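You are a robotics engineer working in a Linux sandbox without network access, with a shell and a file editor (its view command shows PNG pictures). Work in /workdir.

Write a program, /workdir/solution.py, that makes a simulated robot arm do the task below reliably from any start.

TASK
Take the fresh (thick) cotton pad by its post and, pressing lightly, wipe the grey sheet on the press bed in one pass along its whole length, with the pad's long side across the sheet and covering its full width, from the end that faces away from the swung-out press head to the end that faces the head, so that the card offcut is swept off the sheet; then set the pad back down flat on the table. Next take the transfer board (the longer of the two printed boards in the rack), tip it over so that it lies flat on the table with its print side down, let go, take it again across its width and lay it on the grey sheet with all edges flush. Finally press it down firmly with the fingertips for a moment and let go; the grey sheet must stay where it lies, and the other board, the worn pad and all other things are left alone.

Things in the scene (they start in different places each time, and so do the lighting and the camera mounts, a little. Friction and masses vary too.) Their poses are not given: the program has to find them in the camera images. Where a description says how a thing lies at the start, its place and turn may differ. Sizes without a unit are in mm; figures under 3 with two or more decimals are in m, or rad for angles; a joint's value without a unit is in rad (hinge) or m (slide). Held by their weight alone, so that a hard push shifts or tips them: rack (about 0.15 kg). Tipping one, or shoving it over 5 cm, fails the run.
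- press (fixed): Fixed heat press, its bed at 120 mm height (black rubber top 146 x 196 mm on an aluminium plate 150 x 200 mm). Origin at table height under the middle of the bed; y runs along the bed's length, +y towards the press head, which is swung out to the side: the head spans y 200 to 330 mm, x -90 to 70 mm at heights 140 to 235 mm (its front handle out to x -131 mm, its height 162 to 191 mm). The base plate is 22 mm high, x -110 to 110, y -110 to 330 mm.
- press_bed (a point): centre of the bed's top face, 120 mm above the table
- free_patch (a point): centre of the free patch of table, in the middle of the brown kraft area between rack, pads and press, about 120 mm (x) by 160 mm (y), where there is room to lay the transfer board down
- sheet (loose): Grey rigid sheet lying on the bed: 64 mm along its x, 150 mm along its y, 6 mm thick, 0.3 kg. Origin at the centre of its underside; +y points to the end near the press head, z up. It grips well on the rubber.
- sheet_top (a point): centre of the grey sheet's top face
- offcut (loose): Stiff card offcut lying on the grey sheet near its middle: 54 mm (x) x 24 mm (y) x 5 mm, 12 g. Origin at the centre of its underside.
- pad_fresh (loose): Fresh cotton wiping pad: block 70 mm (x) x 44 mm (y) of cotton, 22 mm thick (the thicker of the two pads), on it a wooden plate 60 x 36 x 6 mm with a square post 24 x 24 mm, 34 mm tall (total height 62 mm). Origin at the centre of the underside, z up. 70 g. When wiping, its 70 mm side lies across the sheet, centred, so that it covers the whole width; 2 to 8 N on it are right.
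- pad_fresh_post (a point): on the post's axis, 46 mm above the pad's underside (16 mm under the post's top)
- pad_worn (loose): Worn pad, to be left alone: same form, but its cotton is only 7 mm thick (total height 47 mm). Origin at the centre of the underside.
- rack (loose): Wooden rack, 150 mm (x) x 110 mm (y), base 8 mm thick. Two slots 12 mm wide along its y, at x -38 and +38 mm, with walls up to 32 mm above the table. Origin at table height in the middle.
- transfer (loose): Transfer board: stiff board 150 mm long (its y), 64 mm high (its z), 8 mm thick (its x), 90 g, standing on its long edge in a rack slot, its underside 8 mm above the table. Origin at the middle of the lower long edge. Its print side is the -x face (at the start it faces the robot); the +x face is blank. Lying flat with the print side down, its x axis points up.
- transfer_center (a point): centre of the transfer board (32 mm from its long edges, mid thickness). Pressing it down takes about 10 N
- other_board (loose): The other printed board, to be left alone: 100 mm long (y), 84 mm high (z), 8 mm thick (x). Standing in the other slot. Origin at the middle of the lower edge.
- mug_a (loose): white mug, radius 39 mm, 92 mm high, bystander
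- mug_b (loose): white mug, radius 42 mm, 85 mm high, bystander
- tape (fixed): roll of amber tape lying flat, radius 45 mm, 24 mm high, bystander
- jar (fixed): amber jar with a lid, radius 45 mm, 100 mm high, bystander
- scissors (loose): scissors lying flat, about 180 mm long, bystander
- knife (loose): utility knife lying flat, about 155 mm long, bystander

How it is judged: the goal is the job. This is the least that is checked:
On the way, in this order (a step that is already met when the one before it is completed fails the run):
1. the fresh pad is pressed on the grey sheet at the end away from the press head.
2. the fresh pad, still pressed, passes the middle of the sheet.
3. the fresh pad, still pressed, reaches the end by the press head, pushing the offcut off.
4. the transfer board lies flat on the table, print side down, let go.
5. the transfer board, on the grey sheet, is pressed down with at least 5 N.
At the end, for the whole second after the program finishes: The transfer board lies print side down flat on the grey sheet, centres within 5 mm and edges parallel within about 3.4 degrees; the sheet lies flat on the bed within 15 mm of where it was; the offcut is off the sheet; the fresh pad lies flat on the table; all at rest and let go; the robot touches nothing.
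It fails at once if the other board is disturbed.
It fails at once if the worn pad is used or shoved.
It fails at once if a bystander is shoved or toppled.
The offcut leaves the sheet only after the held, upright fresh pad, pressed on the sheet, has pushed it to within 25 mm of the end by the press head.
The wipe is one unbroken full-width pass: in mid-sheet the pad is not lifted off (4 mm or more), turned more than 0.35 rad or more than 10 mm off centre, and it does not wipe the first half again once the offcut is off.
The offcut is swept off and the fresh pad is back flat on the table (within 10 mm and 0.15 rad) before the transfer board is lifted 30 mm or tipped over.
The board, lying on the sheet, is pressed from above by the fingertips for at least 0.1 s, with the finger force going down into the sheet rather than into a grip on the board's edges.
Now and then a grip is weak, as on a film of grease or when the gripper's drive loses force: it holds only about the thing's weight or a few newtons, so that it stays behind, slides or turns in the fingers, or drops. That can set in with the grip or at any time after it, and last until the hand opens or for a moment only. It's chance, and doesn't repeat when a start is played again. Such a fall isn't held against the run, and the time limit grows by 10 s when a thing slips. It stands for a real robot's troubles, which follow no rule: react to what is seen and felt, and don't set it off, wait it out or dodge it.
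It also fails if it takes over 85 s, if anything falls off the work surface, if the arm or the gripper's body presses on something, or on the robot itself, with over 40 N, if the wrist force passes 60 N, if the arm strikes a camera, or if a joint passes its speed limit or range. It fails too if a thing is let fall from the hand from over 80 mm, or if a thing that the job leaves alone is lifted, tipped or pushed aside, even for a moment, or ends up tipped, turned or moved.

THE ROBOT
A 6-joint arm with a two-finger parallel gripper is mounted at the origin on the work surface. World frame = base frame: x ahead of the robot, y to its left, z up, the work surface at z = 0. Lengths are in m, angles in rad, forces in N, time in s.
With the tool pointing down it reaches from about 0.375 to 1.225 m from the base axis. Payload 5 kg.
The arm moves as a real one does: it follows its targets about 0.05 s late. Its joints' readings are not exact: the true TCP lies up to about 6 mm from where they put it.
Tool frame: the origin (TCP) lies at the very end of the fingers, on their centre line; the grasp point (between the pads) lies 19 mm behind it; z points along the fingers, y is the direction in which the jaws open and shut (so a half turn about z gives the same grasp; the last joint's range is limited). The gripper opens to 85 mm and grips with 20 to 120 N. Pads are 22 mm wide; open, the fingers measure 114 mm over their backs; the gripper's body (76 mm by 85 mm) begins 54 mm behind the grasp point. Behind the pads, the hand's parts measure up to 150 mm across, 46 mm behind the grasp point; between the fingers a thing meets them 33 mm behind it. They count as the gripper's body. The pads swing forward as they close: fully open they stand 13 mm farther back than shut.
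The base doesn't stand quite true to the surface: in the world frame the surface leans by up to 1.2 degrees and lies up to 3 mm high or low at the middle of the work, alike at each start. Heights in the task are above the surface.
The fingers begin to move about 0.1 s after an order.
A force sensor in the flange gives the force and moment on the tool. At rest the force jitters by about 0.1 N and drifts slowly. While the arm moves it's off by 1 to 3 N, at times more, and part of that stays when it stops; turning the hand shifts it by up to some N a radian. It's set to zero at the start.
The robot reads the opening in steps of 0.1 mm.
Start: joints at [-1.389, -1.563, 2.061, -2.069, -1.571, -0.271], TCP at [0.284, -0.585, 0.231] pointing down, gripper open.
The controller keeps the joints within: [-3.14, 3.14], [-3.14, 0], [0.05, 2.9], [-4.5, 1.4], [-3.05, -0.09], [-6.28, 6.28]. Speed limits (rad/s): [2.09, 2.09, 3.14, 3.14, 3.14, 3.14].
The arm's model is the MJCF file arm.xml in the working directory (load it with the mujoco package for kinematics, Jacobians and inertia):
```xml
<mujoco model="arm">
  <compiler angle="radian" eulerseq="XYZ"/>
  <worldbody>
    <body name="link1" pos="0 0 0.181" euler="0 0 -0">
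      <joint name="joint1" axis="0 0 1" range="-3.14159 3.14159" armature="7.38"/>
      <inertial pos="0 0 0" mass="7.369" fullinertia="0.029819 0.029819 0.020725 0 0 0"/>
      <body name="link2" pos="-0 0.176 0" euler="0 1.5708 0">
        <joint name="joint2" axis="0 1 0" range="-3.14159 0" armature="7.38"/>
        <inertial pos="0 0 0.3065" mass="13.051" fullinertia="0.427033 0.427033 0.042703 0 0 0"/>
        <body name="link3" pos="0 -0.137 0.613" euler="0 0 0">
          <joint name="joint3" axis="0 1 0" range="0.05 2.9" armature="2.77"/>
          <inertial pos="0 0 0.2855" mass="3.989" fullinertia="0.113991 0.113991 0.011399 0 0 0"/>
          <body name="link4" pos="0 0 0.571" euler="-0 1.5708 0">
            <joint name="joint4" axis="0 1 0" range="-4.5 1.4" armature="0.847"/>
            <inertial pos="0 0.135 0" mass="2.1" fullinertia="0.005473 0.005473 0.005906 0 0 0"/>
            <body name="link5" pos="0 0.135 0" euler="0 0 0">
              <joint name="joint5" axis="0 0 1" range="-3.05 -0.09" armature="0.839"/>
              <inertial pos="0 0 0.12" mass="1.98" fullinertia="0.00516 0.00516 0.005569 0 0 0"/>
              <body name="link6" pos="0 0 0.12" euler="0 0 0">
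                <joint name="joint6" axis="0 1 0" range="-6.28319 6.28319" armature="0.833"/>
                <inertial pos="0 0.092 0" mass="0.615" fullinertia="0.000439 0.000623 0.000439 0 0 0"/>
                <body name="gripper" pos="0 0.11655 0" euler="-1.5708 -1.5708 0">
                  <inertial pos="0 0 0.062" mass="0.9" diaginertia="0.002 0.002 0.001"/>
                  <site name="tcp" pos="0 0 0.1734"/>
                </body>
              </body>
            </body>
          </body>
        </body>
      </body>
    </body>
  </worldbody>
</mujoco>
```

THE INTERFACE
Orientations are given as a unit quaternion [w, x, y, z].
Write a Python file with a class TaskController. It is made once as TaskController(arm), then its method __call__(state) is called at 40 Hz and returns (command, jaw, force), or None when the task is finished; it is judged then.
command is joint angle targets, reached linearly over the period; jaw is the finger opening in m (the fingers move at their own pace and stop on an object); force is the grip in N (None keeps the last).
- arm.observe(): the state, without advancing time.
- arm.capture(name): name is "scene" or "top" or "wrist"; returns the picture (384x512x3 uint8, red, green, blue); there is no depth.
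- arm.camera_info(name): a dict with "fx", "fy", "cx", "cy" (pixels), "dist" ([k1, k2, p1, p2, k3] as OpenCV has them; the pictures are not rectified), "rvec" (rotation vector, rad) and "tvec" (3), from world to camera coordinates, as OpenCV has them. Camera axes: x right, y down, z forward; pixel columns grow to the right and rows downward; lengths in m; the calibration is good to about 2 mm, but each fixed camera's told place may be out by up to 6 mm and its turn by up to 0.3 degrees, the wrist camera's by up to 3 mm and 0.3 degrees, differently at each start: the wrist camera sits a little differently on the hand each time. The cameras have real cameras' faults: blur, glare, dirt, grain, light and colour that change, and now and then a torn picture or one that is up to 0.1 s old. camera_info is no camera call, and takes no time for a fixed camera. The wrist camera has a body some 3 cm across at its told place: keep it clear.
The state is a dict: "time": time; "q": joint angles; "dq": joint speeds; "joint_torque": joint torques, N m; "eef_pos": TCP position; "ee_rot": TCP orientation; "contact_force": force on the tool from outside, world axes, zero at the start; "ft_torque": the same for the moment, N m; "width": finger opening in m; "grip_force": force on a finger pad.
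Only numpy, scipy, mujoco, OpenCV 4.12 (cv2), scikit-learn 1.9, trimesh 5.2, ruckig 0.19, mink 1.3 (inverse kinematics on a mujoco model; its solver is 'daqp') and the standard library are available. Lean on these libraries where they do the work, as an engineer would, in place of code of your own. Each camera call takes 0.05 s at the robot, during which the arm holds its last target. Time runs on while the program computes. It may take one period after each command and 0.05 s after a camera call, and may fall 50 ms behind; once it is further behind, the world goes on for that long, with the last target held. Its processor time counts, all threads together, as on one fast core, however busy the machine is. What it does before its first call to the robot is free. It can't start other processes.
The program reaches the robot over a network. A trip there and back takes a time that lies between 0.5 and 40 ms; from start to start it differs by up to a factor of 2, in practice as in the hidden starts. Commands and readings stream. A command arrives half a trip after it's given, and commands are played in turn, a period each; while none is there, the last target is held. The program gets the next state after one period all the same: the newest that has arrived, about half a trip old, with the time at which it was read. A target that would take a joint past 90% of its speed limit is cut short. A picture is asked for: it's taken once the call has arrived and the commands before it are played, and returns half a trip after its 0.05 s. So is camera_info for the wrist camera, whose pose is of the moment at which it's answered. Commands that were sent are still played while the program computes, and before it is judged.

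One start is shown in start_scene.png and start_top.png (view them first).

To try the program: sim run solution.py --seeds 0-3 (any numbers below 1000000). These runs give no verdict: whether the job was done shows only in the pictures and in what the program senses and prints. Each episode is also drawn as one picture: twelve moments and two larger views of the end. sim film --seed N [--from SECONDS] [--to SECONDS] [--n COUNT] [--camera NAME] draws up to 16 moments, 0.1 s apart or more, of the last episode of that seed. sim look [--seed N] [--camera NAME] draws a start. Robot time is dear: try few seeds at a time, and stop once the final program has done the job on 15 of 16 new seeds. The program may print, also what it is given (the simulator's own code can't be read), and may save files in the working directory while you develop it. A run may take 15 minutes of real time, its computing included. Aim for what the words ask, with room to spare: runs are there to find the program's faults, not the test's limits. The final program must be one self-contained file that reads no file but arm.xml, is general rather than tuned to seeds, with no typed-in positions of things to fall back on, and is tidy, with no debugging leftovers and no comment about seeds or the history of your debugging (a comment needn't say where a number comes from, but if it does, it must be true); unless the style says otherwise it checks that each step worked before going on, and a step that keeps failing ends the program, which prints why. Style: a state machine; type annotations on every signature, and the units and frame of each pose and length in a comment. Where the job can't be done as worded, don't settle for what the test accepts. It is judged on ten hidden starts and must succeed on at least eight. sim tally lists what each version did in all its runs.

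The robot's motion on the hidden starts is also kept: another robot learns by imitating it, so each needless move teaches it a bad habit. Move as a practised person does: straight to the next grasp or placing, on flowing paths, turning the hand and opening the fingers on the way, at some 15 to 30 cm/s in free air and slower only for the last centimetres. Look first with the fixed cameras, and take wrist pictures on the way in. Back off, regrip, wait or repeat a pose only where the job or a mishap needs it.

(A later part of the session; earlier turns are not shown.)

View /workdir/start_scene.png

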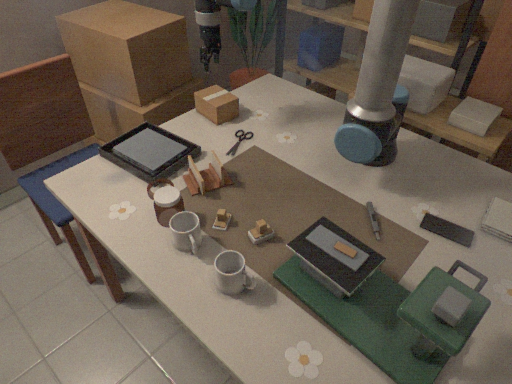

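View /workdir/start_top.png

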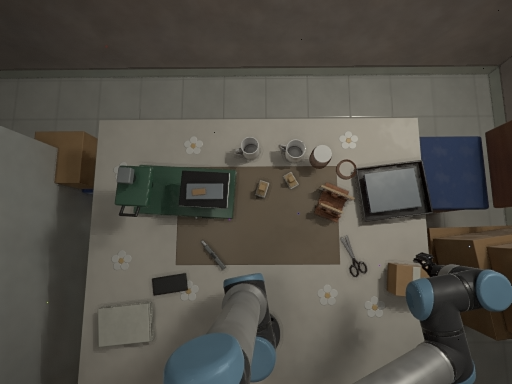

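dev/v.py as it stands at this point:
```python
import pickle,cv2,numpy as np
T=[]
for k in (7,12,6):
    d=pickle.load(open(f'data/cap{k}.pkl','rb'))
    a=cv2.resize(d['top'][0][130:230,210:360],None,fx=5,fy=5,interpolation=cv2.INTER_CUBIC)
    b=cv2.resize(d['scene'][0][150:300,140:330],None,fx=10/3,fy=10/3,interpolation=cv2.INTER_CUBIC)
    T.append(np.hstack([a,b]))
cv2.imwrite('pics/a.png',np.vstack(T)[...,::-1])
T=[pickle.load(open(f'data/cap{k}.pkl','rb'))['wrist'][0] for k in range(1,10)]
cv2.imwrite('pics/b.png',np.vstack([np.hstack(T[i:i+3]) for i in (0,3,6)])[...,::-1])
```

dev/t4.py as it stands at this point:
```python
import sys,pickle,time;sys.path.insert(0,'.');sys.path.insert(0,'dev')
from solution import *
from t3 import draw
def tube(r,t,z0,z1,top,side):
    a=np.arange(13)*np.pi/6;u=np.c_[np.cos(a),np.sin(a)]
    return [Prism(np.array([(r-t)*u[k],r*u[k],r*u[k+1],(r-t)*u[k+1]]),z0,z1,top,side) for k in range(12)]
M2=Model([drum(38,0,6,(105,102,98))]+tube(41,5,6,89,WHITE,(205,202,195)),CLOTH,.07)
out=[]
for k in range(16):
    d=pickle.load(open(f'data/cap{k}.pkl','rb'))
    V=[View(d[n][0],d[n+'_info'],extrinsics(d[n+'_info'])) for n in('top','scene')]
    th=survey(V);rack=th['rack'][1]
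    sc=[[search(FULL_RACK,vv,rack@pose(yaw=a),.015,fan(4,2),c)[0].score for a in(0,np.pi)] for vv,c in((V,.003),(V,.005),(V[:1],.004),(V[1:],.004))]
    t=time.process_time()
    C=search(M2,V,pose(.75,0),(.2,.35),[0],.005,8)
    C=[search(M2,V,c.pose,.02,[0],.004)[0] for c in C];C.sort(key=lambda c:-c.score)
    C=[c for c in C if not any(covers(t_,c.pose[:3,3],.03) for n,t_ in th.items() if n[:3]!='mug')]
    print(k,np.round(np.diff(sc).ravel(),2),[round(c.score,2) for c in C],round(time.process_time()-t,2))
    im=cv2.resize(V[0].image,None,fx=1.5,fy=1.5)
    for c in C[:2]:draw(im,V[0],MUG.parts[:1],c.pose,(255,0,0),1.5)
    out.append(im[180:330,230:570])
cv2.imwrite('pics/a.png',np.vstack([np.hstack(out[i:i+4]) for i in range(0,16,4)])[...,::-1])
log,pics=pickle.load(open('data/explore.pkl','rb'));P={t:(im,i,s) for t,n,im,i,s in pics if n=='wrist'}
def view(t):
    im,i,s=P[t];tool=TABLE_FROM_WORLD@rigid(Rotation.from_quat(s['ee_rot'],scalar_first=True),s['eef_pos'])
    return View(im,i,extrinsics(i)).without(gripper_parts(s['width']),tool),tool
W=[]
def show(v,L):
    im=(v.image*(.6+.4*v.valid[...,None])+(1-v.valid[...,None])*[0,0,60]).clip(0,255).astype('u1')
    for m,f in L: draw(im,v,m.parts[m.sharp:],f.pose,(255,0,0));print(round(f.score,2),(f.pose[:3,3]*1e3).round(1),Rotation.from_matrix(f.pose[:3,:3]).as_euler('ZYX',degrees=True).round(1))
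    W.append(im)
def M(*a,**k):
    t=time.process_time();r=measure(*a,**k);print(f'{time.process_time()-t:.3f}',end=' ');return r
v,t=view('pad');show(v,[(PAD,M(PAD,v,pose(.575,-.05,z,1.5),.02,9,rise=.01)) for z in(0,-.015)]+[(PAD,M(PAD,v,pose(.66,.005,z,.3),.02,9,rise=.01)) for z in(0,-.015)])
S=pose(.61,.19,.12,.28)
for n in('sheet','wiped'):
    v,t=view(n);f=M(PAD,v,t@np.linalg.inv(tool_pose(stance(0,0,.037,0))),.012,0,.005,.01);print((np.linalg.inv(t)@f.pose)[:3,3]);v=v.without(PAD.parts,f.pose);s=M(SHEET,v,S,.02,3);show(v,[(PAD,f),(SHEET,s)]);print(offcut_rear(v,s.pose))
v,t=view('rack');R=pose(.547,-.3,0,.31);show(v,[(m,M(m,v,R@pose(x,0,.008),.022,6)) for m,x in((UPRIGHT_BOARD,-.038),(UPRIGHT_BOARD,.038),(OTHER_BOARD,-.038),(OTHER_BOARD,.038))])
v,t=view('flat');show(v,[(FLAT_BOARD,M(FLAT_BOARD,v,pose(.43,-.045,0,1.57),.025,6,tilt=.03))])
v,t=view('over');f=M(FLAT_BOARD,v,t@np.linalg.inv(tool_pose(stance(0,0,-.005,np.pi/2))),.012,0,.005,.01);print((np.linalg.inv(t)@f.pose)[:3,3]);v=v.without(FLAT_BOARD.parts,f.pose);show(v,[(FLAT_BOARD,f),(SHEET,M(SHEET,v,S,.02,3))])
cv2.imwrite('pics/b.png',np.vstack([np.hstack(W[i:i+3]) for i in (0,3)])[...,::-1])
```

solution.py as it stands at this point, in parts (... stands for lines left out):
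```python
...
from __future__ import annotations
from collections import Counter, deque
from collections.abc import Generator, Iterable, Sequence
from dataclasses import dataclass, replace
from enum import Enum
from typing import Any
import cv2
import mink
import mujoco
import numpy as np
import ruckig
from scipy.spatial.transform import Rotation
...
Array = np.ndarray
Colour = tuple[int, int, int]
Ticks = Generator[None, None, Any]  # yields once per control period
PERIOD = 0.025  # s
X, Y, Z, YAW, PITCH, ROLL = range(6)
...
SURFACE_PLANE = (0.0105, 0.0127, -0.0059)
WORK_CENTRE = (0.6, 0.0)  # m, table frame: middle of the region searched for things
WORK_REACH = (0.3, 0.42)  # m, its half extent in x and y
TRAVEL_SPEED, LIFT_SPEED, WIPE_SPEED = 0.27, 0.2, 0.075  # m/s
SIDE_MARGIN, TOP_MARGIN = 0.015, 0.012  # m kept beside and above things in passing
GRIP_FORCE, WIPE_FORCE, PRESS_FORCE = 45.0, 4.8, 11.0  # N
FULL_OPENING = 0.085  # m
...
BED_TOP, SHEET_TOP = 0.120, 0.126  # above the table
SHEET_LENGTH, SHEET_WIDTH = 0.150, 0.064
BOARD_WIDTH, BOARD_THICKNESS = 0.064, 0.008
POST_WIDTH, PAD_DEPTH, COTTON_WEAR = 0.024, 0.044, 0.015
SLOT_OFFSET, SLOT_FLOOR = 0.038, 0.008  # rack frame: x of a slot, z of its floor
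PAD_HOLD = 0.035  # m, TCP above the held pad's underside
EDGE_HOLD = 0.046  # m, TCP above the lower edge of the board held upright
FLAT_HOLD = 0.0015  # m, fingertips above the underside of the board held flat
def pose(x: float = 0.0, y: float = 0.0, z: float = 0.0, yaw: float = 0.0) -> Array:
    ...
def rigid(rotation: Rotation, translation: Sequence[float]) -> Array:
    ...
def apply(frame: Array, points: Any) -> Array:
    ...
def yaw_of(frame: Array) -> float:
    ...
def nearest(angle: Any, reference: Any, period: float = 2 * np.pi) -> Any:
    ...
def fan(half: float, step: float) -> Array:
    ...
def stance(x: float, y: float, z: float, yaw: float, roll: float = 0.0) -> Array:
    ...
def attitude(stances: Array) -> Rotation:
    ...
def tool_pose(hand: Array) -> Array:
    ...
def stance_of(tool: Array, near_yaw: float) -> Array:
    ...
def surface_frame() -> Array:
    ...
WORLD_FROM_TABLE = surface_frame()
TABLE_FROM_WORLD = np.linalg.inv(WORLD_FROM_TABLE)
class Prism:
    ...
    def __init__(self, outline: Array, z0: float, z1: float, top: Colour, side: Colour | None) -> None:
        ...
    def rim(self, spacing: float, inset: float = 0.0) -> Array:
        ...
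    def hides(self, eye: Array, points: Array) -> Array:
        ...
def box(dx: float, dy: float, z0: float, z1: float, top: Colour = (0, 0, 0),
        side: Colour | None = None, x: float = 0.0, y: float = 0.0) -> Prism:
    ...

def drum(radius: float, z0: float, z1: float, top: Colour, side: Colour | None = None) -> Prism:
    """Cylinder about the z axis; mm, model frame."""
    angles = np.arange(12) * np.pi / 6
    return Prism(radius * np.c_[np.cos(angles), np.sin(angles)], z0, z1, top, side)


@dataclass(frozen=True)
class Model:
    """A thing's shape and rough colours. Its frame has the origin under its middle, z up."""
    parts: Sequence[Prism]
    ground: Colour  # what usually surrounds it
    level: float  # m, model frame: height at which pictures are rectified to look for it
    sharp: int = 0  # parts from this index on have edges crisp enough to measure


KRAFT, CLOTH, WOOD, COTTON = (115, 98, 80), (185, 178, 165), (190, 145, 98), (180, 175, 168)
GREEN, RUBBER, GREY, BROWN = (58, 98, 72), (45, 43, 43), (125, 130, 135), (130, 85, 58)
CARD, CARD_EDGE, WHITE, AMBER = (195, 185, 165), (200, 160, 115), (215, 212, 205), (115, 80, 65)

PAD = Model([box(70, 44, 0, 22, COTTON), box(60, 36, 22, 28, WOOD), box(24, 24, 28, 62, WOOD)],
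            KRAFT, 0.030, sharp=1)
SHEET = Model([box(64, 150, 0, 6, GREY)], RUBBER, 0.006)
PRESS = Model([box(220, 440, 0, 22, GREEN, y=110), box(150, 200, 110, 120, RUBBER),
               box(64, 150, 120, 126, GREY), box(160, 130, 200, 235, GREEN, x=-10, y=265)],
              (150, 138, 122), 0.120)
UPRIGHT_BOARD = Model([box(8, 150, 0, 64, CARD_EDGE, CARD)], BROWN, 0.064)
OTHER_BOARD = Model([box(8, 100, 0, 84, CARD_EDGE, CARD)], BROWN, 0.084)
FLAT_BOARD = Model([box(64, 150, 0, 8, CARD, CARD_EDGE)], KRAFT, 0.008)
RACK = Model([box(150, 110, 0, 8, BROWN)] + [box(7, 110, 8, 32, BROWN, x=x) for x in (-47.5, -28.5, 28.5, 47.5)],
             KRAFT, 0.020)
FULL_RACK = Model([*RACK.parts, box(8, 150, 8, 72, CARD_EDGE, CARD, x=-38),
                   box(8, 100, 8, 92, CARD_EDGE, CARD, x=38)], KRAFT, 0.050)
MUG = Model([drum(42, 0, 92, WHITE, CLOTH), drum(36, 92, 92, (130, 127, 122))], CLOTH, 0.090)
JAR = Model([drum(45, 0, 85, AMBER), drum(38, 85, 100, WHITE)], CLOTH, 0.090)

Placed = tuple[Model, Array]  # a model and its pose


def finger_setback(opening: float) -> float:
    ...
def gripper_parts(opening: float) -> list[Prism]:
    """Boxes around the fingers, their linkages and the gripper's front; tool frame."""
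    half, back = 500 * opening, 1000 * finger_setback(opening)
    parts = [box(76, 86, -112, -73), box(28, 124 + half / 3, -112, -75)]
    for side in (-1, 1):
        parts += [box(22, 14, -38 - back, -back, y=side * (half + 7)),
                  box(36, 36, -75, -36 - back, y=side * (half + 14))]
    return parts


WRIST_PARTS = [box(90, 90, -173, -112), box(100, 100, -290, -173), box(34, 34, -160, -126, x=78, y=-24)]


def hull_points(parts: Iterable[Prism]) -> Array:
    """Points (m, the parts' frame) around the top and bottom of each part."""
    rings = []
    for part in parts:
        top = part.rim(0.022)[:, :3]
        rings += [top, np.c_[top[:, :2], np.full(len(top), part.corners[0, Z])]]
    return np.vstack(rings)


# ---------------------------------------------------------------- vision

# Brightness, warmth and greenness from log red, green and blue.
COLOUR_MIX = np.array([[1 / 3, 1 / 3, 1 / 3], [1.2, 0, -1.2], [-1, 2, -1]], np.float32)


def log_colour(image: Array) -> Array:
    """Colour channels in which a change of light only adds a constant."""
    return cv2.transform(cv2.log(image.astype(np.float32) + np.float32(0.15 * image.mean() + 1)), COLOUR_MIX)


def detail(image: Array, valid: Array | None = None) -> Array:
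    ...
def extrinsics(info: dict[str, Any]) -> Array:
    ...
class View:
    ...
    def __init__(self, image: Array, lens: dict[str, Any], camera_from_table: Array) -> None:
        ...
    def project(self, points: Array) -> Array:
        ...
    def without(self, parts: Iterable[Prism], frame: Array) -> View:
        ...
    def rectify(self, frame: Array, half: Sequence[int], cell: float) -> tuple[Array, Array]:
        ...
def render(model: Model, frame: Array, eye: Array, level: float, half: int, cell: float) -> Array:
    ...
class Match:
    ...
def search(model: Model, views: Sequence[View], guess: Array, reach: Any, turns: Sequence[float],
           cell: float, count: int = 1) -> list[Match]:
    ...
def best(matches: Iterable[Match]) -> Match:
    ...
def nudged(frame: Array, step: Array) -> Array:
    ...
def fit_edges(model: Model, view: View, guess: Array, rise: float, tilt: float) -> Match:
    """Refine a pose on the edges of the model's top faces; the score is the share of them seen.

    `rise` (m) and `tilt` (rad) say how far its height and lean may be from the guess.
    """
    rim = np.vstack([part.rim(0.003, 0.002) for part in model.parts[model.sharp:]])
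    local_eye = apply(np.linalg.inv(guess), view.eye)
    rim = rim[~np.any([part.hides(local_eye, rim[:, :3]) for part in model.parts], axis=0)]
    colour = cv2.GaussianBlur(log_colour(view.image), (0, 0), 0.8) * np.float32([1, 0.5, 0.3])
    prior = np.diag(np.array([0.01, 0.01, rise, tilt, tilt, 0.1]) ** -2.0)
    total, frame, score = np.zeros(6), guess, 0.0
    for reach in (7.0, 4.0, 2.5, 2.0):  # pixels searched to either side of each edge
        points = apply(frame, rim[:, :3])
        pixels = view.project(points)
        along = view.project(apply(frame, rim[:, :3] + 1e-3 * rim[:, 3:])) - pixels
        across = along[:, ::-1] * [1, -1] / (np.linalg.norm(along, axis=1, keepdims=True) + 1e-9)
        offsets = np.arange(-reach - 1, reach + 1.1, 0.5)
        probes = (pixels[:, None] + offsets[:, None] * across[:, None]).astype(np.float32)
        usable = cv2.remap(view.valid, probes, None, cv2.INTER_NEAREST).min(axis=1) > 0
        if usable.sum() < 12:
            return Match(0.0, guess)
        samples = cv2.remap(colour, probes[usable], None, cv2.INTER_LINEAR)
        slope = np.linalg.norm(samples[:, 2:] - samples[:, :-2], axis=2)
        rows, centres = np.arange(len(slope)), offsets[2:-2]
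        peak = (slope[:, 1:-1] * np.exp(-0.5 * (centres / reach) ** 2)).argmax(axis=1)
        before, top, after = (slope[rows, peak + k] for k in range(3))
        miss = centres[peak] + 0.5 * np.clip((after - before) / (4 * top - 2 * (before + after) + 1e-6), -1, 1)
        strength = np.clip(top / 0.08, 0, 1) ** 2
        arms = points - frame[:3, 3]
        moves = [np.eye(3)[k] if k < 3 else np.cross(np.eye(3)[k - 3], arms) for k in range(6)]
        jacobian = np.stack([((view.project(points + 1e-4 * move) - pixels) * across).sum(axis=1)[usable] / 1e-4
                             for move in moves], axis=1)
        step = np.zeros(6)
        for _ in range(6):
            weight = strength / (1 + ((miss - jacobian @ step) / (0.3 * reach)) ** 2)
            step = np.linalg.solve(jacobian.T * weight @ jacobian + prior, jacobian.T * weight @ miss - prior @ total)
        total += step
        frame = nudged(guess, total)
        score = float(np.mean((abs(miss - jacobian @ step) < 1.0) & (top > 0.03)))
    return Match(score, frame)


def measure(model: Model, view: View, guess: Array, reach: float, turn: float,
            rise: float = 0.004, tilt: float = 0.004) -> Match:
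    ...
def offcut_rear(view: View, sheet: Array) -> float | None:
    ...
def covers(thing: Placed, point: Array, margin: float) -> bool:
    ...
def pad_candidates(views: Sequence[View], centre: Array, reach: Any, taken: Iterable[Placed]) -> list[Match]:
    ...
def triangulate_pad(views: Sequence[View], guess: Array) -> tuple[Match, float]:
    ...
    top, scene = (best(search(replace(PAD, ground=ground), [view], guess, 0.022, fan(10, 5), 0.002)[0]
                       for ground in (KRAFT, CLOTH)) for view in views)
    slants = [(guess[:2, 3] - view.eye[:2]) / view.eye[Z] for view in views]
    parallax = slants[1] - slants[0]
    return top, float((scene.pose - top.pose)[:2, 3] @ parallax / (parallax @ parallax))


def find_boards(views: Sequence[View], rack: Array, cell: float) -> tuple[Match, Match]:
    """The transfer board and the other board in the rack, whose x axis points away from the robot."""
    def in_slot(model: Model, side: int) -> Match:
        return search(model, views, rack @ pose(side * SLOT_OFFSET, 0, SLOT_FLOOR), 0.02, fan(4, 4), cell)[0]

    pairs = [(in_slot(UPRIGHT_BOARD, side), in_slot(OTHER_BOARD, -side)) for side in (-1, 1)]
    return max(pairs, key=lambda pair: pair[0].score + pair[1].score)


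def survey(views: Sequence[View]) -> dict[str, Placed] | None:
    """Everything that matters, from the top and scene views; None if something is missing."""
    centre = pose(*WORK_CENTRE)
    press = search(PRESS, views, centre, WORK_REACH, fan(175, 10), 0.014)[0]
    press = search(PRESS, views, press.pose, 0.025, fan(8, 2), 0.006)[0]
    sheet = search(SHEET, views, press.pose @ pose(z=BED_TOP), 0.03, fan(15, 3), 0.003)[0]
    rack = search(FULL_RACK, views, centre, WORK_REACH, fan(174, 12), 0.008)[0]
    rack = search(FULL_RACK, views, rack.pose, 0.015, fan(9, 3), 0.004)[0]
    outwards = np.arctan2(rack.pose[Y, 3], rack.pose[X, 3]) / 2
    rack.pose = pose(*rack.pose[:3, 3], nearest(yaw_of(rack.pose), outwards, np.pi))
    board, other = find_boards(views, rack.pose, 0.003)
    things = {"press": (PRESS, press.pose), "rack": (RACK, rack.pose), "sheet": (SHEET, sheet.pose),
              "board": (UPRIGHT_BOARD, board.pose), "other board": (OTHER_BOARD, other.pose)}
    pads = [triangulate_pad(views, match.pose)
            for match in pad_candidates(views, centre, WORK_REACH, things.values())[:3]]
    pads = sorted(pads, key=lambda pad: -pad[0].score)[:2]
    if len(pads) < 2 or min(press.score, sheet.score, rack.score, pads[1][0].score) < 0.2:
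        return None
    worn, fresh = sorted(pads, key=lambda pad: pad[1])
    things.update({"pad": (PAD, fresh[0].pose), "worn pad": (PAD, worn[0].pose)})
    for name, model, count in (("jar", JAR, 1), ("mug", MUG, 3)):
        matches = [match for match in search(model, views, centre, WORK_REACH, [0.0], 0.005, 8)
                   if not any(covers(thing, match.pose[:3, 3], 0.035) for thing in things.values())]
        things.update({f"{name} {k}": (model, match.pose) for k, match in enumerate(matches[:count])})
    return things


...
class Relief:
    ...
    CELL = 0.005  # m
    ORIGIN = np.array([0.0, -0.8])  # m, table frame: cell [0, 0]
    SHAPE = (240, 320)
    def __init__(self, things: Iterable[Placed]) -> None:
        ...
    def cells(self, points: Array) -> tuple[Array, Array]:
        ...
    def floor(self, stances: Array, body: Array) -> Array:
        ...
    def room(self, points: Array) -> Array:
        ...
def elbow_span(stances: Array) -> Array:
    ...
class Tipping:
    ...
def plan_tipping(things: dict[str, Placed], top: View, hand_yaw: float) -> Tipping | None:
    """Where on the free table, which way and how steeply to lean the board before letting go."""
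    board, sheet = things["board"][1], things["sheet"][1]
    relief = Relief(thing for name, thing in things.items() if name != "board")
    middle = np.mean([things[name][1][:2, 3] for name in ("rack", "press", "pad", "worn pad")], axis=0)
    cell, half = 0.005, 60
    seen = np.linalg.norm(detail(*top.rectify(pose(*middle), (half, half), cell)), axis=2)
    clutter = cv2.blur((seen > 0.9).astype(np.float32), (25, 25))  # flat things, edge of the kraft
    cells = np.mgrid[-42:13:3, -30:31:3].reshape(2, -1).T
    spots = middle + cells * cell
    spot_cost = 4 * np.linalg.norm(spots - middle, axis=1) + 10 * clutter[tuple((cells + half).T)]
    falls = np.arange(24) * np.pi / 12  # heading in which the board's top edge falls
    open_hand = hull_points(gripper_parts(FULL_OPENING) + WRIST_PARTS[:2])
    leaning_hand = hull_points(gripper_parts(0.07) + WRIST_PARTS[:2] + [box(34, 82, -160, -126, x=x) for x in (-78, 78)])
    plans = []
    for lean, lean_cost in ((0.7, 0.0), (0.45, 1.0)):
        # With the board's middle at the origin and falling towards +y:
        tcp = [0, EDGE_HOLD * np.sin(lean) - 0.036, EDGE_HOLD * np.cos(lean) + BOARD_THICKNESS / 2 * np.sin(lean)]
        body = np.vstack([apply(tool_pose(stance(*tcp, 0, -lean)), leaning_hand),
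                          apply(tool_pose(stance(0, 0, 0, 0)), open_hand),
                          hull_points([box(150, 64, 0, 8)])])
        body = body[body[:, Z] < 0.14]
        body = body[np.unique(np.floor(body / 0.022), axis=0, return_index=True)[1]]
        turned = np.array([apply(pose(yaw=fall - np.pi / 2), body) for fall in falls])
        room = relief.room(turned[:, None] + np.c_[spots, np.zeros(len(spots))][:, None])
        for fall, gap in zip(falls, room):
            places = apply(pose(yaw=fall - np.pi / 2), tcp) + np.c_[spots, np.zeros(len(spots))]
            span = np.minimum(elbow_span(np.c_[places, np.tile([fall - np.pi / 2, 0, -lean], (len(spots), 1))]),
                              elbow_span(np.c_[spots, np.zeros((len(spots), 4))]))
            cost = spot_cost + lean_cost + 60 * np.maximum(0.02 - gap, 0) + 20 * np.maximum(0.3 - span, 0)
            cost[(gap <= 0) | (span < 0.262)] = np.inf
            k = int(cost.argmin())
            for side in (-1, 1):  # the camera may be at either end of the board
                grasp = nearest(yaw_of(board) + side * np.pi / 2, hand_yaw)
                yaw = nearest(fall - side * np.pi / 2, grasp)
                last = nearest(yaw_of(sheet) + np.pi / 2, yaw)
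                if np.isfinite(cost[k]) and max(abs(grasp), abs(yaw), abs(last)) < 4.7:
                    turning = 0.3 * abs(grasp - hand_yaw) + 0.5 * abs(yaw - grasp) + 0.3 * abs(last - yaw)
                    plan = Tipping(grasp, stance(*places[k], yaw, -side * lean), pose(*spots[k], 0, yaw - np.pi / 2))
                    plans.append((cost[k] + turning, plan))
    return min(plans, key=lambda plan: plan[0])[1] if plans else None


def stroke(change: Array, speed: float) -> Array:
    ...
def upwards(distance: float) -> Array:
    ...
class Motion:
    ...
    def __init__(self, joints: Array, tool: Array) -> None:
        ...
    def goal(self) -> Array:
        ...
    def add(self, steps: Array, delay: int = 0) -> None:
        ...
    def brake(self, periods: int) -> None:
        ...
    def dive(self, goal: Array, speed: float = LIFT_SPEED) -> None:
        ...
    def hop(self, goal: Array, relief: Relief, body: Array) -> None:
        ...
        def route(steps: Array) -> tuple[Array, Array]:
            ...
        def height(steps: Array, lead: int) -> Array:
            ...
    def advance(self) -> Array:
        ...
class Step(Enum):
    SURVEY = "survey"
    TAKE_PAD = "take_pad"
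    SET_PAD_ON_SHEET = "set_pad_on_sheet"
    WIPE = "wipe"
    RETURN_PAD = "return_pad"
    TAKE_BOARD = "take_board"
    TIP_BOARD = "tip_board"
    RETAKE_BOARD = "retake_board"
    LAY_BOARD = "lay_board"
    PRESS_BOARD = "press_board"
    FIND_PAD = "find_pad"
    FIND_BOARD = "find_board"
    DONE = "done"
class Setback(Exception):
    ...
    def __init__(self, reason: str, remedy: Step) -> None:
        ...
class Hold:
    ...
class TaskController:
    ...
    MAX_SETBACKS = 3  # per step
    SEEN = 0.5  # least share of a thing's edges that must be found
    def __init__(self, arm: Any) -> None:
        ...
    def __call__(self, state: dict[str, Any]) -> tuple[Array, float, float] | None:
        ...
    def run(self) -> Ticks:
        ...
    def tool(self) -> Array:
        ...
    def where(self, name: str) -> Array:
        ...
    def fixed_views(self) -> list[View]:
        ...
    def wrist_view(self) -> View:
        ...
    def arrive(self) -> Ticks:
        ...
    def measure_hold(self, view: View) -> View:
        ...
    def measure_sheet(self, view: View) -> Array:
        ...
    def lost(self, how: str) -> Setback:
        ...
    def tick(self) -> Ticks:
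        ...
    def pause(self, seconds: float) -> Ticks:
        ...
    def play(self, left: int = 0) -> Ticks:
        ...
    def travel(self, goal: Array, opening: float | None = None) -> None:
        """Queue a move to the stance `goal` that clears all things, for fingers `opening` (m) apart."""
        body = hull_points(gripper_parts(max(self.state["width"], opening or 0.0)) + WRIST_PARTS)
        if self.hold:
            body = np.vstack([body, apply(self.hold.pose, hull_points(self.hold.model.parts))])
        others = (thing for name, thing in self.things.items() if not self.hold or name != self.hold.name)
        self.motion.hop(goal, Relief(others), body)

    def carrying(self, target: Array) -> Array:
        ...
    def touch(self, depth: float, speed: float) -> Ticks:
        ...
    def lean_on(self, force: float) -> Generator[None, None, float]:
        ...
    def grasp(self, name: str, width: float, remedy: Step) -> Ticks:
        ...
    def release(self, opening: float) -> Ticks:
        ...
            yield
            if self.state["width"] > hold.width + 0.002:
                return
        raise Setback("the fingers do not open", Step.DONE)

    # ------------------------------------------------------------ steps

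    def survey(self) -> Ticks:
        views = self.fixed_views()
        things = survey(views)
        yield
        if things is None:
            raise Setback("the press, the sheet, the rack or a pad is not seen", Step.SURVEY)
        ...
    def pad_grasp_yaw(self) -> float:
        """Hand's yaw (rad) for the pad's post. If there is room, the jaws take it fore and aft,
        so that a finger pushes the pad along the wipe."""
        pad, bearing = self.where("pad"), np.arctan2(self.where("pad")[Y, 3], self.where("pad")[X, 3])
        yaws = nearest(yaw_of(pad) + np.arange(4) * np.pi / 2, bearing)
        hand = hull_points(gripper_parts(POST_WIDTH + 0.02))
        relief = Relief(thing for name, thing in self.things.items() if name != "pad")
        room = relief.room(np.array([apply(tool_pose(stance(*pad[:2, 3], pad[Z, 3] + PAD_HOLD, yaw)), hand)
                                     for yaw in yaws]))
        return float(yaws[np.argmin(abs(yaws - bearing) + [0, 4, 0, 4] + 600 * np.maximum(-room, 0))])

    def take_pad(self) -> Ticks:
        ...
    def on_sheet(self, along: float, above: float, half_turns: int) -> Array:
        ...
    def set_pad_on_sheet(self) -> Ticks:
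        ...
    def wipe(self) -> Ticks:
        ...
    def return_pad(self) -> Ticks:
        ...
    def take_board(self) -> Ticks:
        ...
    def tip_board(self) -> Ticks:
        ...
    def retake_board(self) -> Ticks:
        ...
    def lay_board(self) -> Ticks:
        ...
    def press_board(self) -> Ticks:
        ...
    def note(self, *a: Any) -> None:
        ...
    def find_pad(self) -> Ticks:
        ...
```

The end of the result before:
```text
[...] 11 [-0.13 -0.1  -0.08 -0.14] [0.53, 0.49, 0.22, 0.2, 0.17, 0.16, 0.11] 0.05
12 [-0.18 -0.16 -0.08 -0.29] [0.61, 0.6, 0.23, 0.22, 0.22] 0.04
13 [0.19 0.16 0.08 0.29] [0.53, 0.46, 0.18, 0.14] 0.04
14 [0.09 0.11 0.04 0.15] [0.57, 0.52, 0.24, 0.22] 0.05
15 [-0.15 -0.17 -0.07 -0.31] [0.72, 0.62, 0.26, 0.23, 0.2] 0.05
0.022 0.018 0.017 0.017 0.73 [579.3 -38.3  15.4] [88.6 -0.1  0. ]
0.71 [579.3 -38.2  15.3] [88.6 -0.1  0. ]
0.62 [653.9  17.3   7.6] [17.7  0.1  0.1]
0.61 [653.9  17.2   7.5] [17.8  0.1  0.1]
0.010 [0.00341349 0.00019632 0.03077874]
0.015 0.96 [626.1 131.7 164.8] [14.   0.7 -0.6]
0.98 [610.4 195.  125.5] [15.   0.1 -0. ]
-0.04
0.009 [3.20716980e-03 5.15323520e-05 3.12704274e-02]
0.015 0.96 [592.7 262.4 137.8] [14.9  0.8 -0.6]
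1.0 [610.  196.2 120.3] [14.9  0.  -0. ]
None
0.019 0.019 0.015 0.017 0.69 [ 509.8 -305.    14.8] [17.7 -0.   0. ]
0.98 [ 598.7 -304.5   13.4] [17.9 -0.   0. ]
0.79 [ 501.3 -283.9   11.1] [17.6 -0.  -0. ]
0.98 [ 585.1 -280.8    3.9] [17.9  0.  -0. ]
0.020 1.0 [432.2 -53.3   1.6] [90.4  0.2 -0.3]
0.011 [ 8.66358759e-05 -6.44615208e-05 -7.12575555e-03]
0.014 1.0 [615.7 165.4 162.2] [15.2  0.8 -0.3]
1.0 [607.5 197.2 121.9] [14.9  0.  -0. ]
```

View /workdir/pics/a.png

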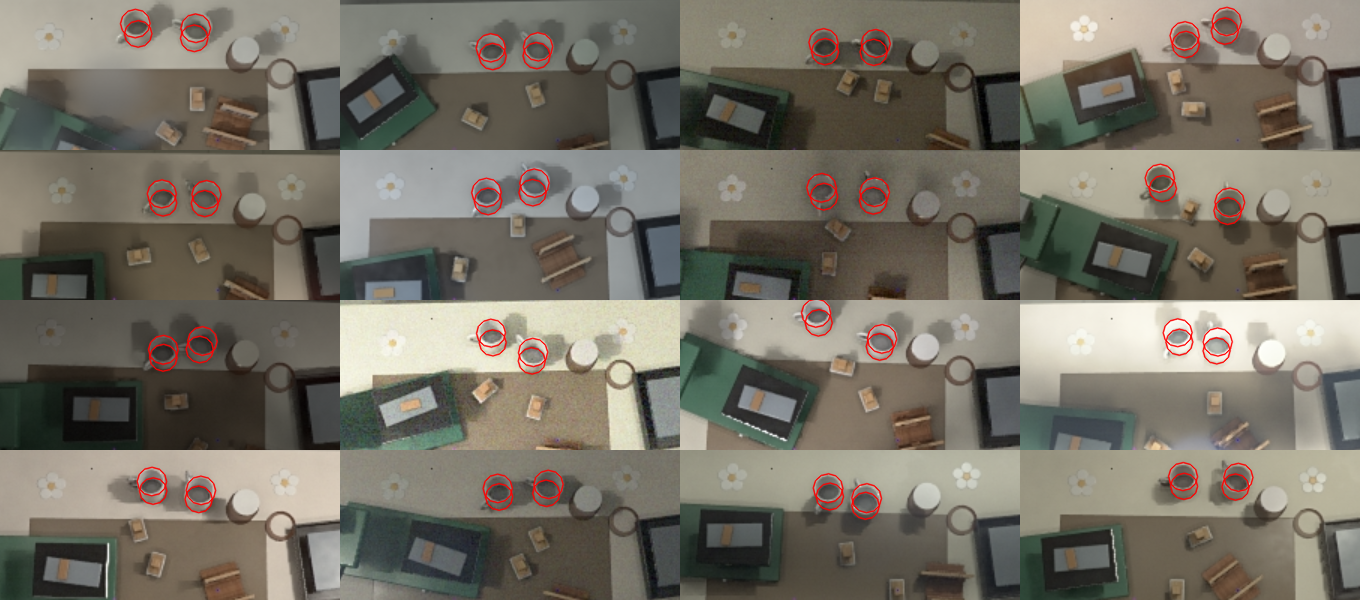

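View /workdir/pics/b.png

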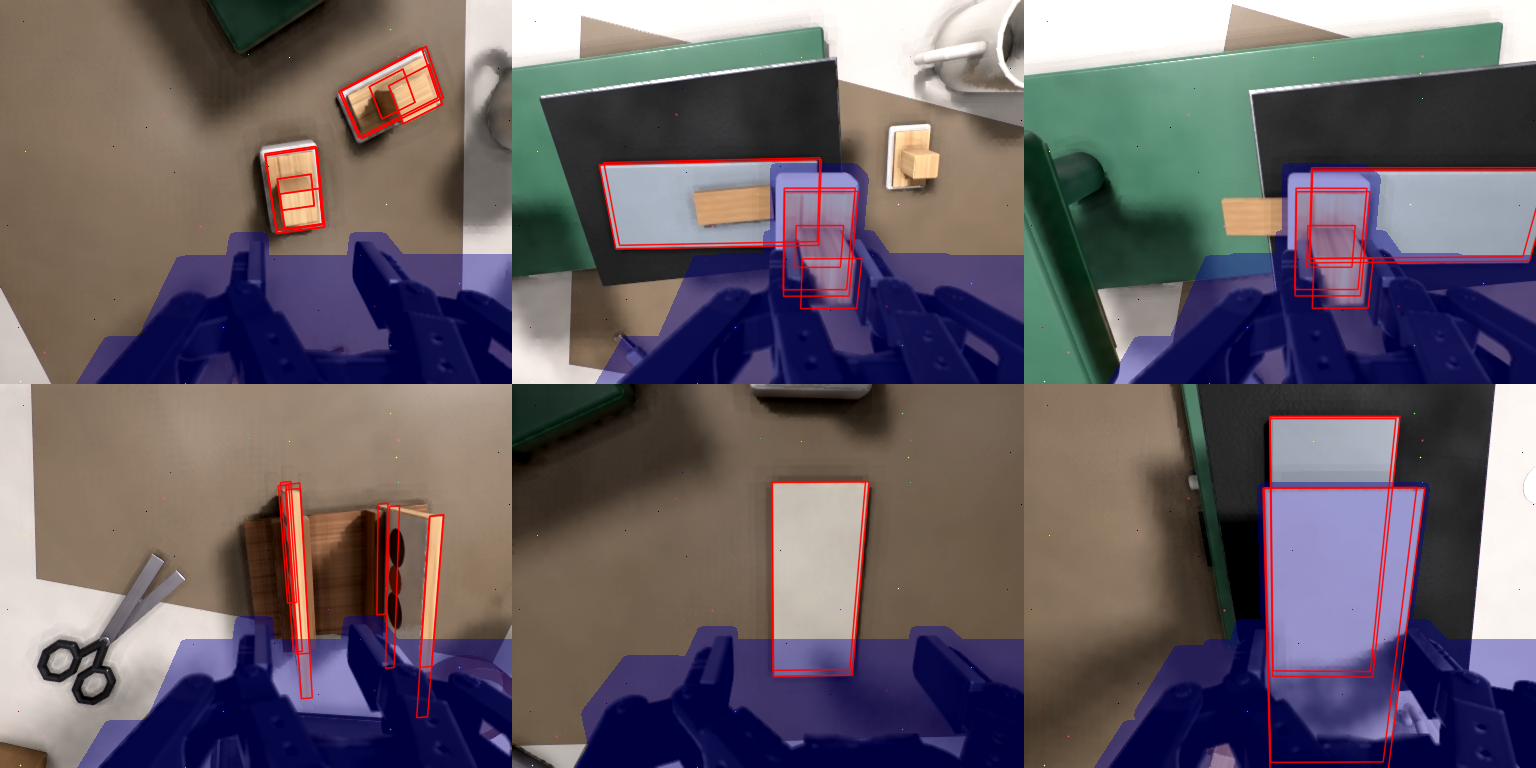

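```bash
cd /workdir; cat > dev/v.py <<'E'
import pickle,cv2,numpy as np
log,pics=pickle.load(open('data/explore.pkl','rb'));P={t:im for t,n,im,i,s in pics if n=='wrist'}
z=lambda t,x,y:cv2.resize(P[t][y:y+150,x:x+130],None,fx=4,fy=4,interpolation=cv2.INTER_NEAREST)
cv2.imwrite('pics/a.png',np.vstack([np.hstack([z('pad',230,120),z('pad',325,20),z('sheet',245,150)]),np.hstack([z('sheet',70,130),z('flat',250,70),z('rack',250,90)])])[...,::-1])
E
python dev/v.py
```

View /workdir/pics/a.png

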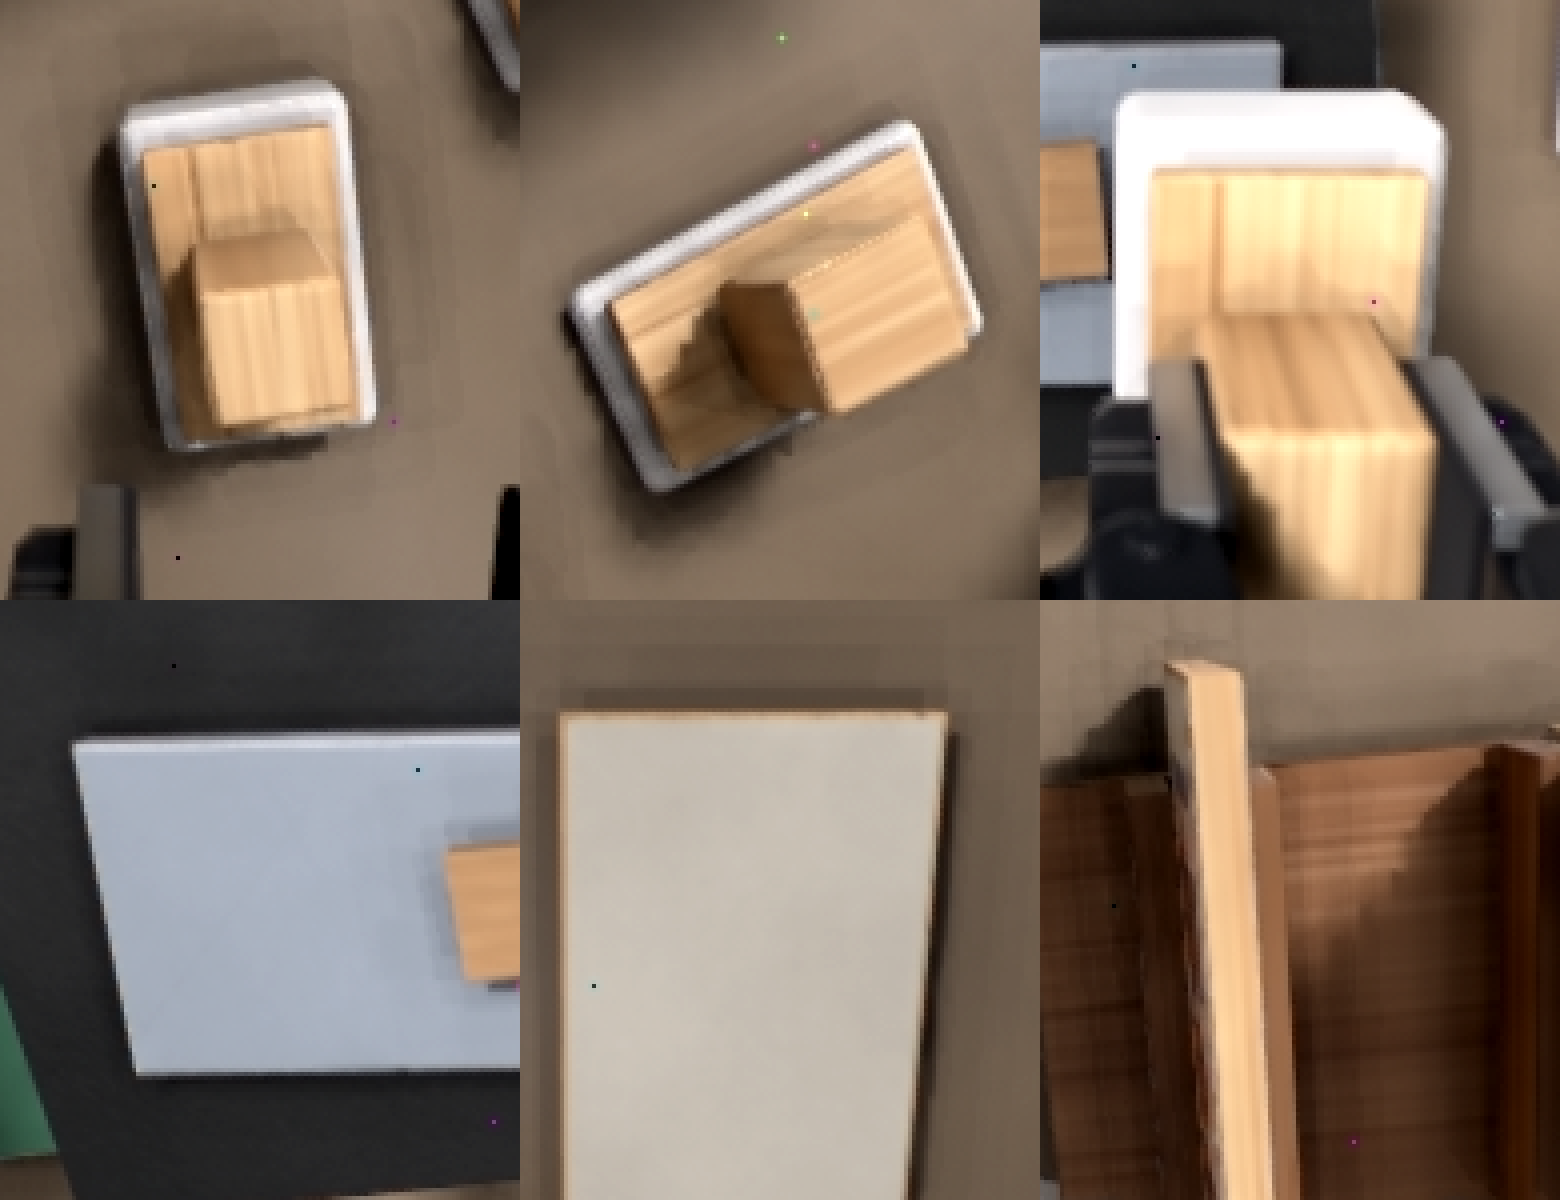

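```bash
cd /workdir; cat > dev/ed.py <<'E'
def edit(pairs,path='solution.py'):
    s=open(path).read()
    for a,b in pairs:
        if isinstance(a,tuple):
            i=s.index(a[0]);j=s.index(a[1],i);s=s[:i]+b+s[j:]
        else:
            assert s.count(a)==1,(s.count(a),a);s=s.replace(a,b)
    open(path,'w').write(s)
E
cat > dev/e1.py <<'E'
from ed import edit
edit([
('''    sharp: int = 0  # parts from this index on have edges crisp enough to measure
''','''    traced: int = 0  # index of the part whose top outline is measured
    cue: tuple[float, float, float] = (1.0, 0.3, 0.0)  # its step in brightness, warmth, greenness
'''),
('KRAFT, 0.030, sharp=1)','KRAFT, 0.030, traced=1, cue=(-0.15, 1.0, 0.0))'),
('RUBBER, 0.006)','RUBBER, 0.006, cue=(1.0, 0.0, 0.0))'),
('MUG = Model([drum(42, 0, 92, WHITE, CLOTH), drum(36, 92, 92, (130, 127, 122))], CLOTH, 0.090)',
 'MUG = Model([drum(38, 0, 6, (105, 102, 98)), *tube(41, 5, 6, 90, WHITE, (205, 202, 195))], CLOTH, 0.070)'),
(('def drum(','@dataclass(frozen'),'''SPOKES = np.c_[np.cos(np.arange(13) * np.pi / 6), np.sin(np.arange(13) * np.pi / 6)]


def drum(radius: float, z0: float, z1: float, top: Colour, side: Colour | None = None) -> Prism:
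    """Cylinder about the z axis; mm, model frame."""
    return Prism(radius * SPOKES[:-1], z0, z1, top, side)


def tube(radius: float, wall: float, z0: float, z1: float, top: Colour, side: Colour) -> list[Prism]:
    """Hollow cylinder about the z axis; mm, model frame."""
    return [Prism(np.array([(radius - wall) * a, radius * a, radius * b, (radius - wall) * b]), z0, z1, top, side)
            for a, b in zip(SPOKES, SPOKES[1:])]


'''),
(('    parts = [box(76, 86, -112, -73)','def hull_points'),'''    parts = [box(30, 124 + half / 3, -112, -75)]
    for side in (-1, 1):
        parts += [box(22, 14, -50 - back, -back, y=side * (half + 7)),
                  box(34, 16, -90, -48 - back, y=side * (half + 6)),
                  box(24, 32, -90, -43 - back, y=side * (half + 16))]
    return parts


GRIPPER_BODY = [box(76, 86, -173, -73), box(100, 100, -290, -173)]  # tool frame
CAMERA_BODY = box(34, 34, -160, -126, x=78, y=-24)  # tool frame


'''),
('def log_colour(image: Array) -> Array:','def log_colour(image: Array, floor: float = 0.15) -> Array:'),
('"""Colour channels in which a change of light only adds a constant."""','"""Colour channels that a change of light only shifts; `floor` damps the darkest tones."""'),
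('np.float32(0.15 * image.mean() + 1)','np.float32(floor * image.mean() + 1)'),
('''    rim = np.vstack([part.rim(0.003, 0.002) for part in model.parts[model.sharp:]])''','''    rim = model.parts[model.traced].rim(0.002, 0.002)'''),
('''    colour = cv2.GaussianBlur(log_colour(view.image), (0, 0), 0.8) * np.float32([1, 0.5, 0.3])''',
 '''    shade = cv2.GaussianBlur(log_colour(view.image, 1.0) @ np.float32(model.cue), (0, 0), 0.8)'''),
('''"""Refine a pose on the edges of the model's top faces; the score is the share of them seen.''','''"""Refine a pose on the model's traced outline; the score is the share of it that is seen.'''),
('(7.0, 4.0, 2.5, 2.0)','(6.0, 4.0, 2.5, 2.0)'),
('''        samples = cv2.remap(colour, probes[usable], None, cv2.INTER_LINEAR)
        slope = np.linalg.norm(samples[:, 2:] - samples[:, :-2], axis=2)''','''        samples = cv2.remap(shade, probes[usable], None, cv2.INTER_LINEAR)
        slope = samples[:, 2:] - samples[:, :-2]  # `across` points inwards'''),
('top / 0.08','top / 0.04'),('(top > 0.03)','(top > 0.012)'),
(('def find_boards','def survey'),'''def rack_with_boards(views: Sequence[View], guess: Array, cell: float) -> dict[str, Placed]:
    """The rack near the pose `guess` and the board in each slot, their x axes away from the robot."""
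    rack = best(search(FULL_RACK, views, guess, 0.015, turn + fan(6, 3), cell)[0] for turn in (0, np.pi)).pose
    yaw = nearest(yaw_of(rack), np.arctan2(rack[Y, 3], rack[X, 3]) / 2, np.pi)
    return {"rack": (RACK, rack),
            "board": (UPRIGHT_BOARD, pose(*apply(rack, [-SLOT_OFFSET, 0, SLOT_FLOOR]), yaw)),
            "other board": (OTHER_BOARD, pose(*apply(rack, [SLOT_OFFSET, 0, SLOT_FLOOR]), yaw))}


'''),
(('    rack = search(FULL_RACK, views, rack.pose, 0.015','    pads = [triangulate'),'''    things = {"press": (PRESS, press.pose), "sheet": (SHEET, sheet.pose), **rack_with_boards(views, rack.pose, 0.003)}
'''),
(('    for name, model, count in (("jar"','# ------'),'''    far_side = pose(WORK_CENTRE[X] + WORK_REACH[X] / 2, WORK_CENTRE[Y])
    for name, model, count in (("jar", JAR, 1), ("mug", MUG, 2)):
        rough = [match for match in search(model, views, far_side, WORK_REACH, [0.0], 0.005, 10)
                 if not any(covers(thing, match.pose[:3, 3], 0.03) for thing in things.values())]
        fine = sorted((search(model, views, match.pose, 0.02, [0.0], 0.004)[0] for match in rough[:count + 3]),
                      key=lambda match: -match.score)
        things.update({f"{name} {k}": (model, match.pose) for k, match in enumerate(fine[:count])})
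    return things


'''),
('gripper_parts(FULL_OPENING) + WRIST_PARTS[:2]','gripper_parts(FULL_OPENING) + GRIPPER_BODY'),
('gripper_parts(0.07) + WRIST_PARTS[:2] +','gripper_parts(0.07) + GRIPPER_BODY +'),
('opening or 0.0)) + WRIST_PARTS)','opening or 0.0)) + GRIPPER_BODY + [CAMERA_BODY])'),
('hand = hull_points(gripper_parts(POST_WIDTH + 0.02))','hand = hull_points(gripper_parts(POST_WIDTH + 0.02) + GRIPPER_BODY)'),
])
E
cd dev; sed -i "s#path='solution.py'#path='/workdir/solution.py'#" ed.py; python e1.py; cd ..
python - <<'E'
s=open('dev/t4.py').read()
i=s.index('def tube');j=s.index("log,pics=")
s=s[:i]+s[j:]
s=s.replace('m.parts[m.sharp:]','m.parts[m.traced:m.traced+1]')
s=s.replace("v,t=view('flat')","t0=time.process_time();print([[search(FULL_RACK,[v],R,.015,a+fan(6,3),c)[0].score for a in(0,np.pi)] for c in(.003,.004)],time.process_time()-t0)\nv,t=view('flat')")
open('dev/t4.py','w').write(s)
E
OMP_NUM_THREADS=1 python dev/t4.py
```

View /workdir/pics/b.png

```text
0.022 0.020 0.020 0.020 0.98 [ 5.783e+02 -4.240e+01  5.000e-01] [89.1 -0.   0. ]
0.99 [ 5.783e+02 -4.250e+01  2.000e-01] [89.1  0.   0. ]
1.0 [661.1  12.8 -11.9] [17.7 -0.   0. ]
1.0 [661.3  12.8 -12.3] [17.8 -0.   0. ]
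0.010 [0.00142817 0.00030208 0.03694327]
0.016 1.0 [624.1 131.  158.7] [13.9  0.8 -0.6]
0.99 [609.9 195.4 124.4] [15.  0. -0.]
-0.041
0.010 [0.00145325 0.00019604 0.03684309]
0.016 1.0 [591.  261.7 132.2] [14.8  0.8 -0.5]
1.0 [609.9 199.9 124.3] [15.  0.  0.]
None
0.024 0.021 0.018 0.019 0.69 [ 505.9 -292.3   13.8] [17.9 -0.   0. ]
0.98 [ 597.6 -304.5   15.5] [18.  -0.1  0. ]
0.87 [ 502.  -284.3    6.8] [17.6  0.  -0. ]
0.98 [ 585.6 -280.7    3. ] [18.  0. -0.]
[[0.5184207558631897, 0.26061275601387024], [0.5082496404647827, 0.30274540185928345]] 0.046156745
0.022 1.0 [432.2 -53.2   2. ] [90.3 -0.3  0. ]
0.013 [ 8.68550317e-05 -1.17706456e-05 -6.87121600e-03]
0.017 0.94 [615.7 165.4 161.9] [15.2  0.8 -0.2]
1.0 [607.5 197.3 121.4] [14.8  0.  -0. ]
```

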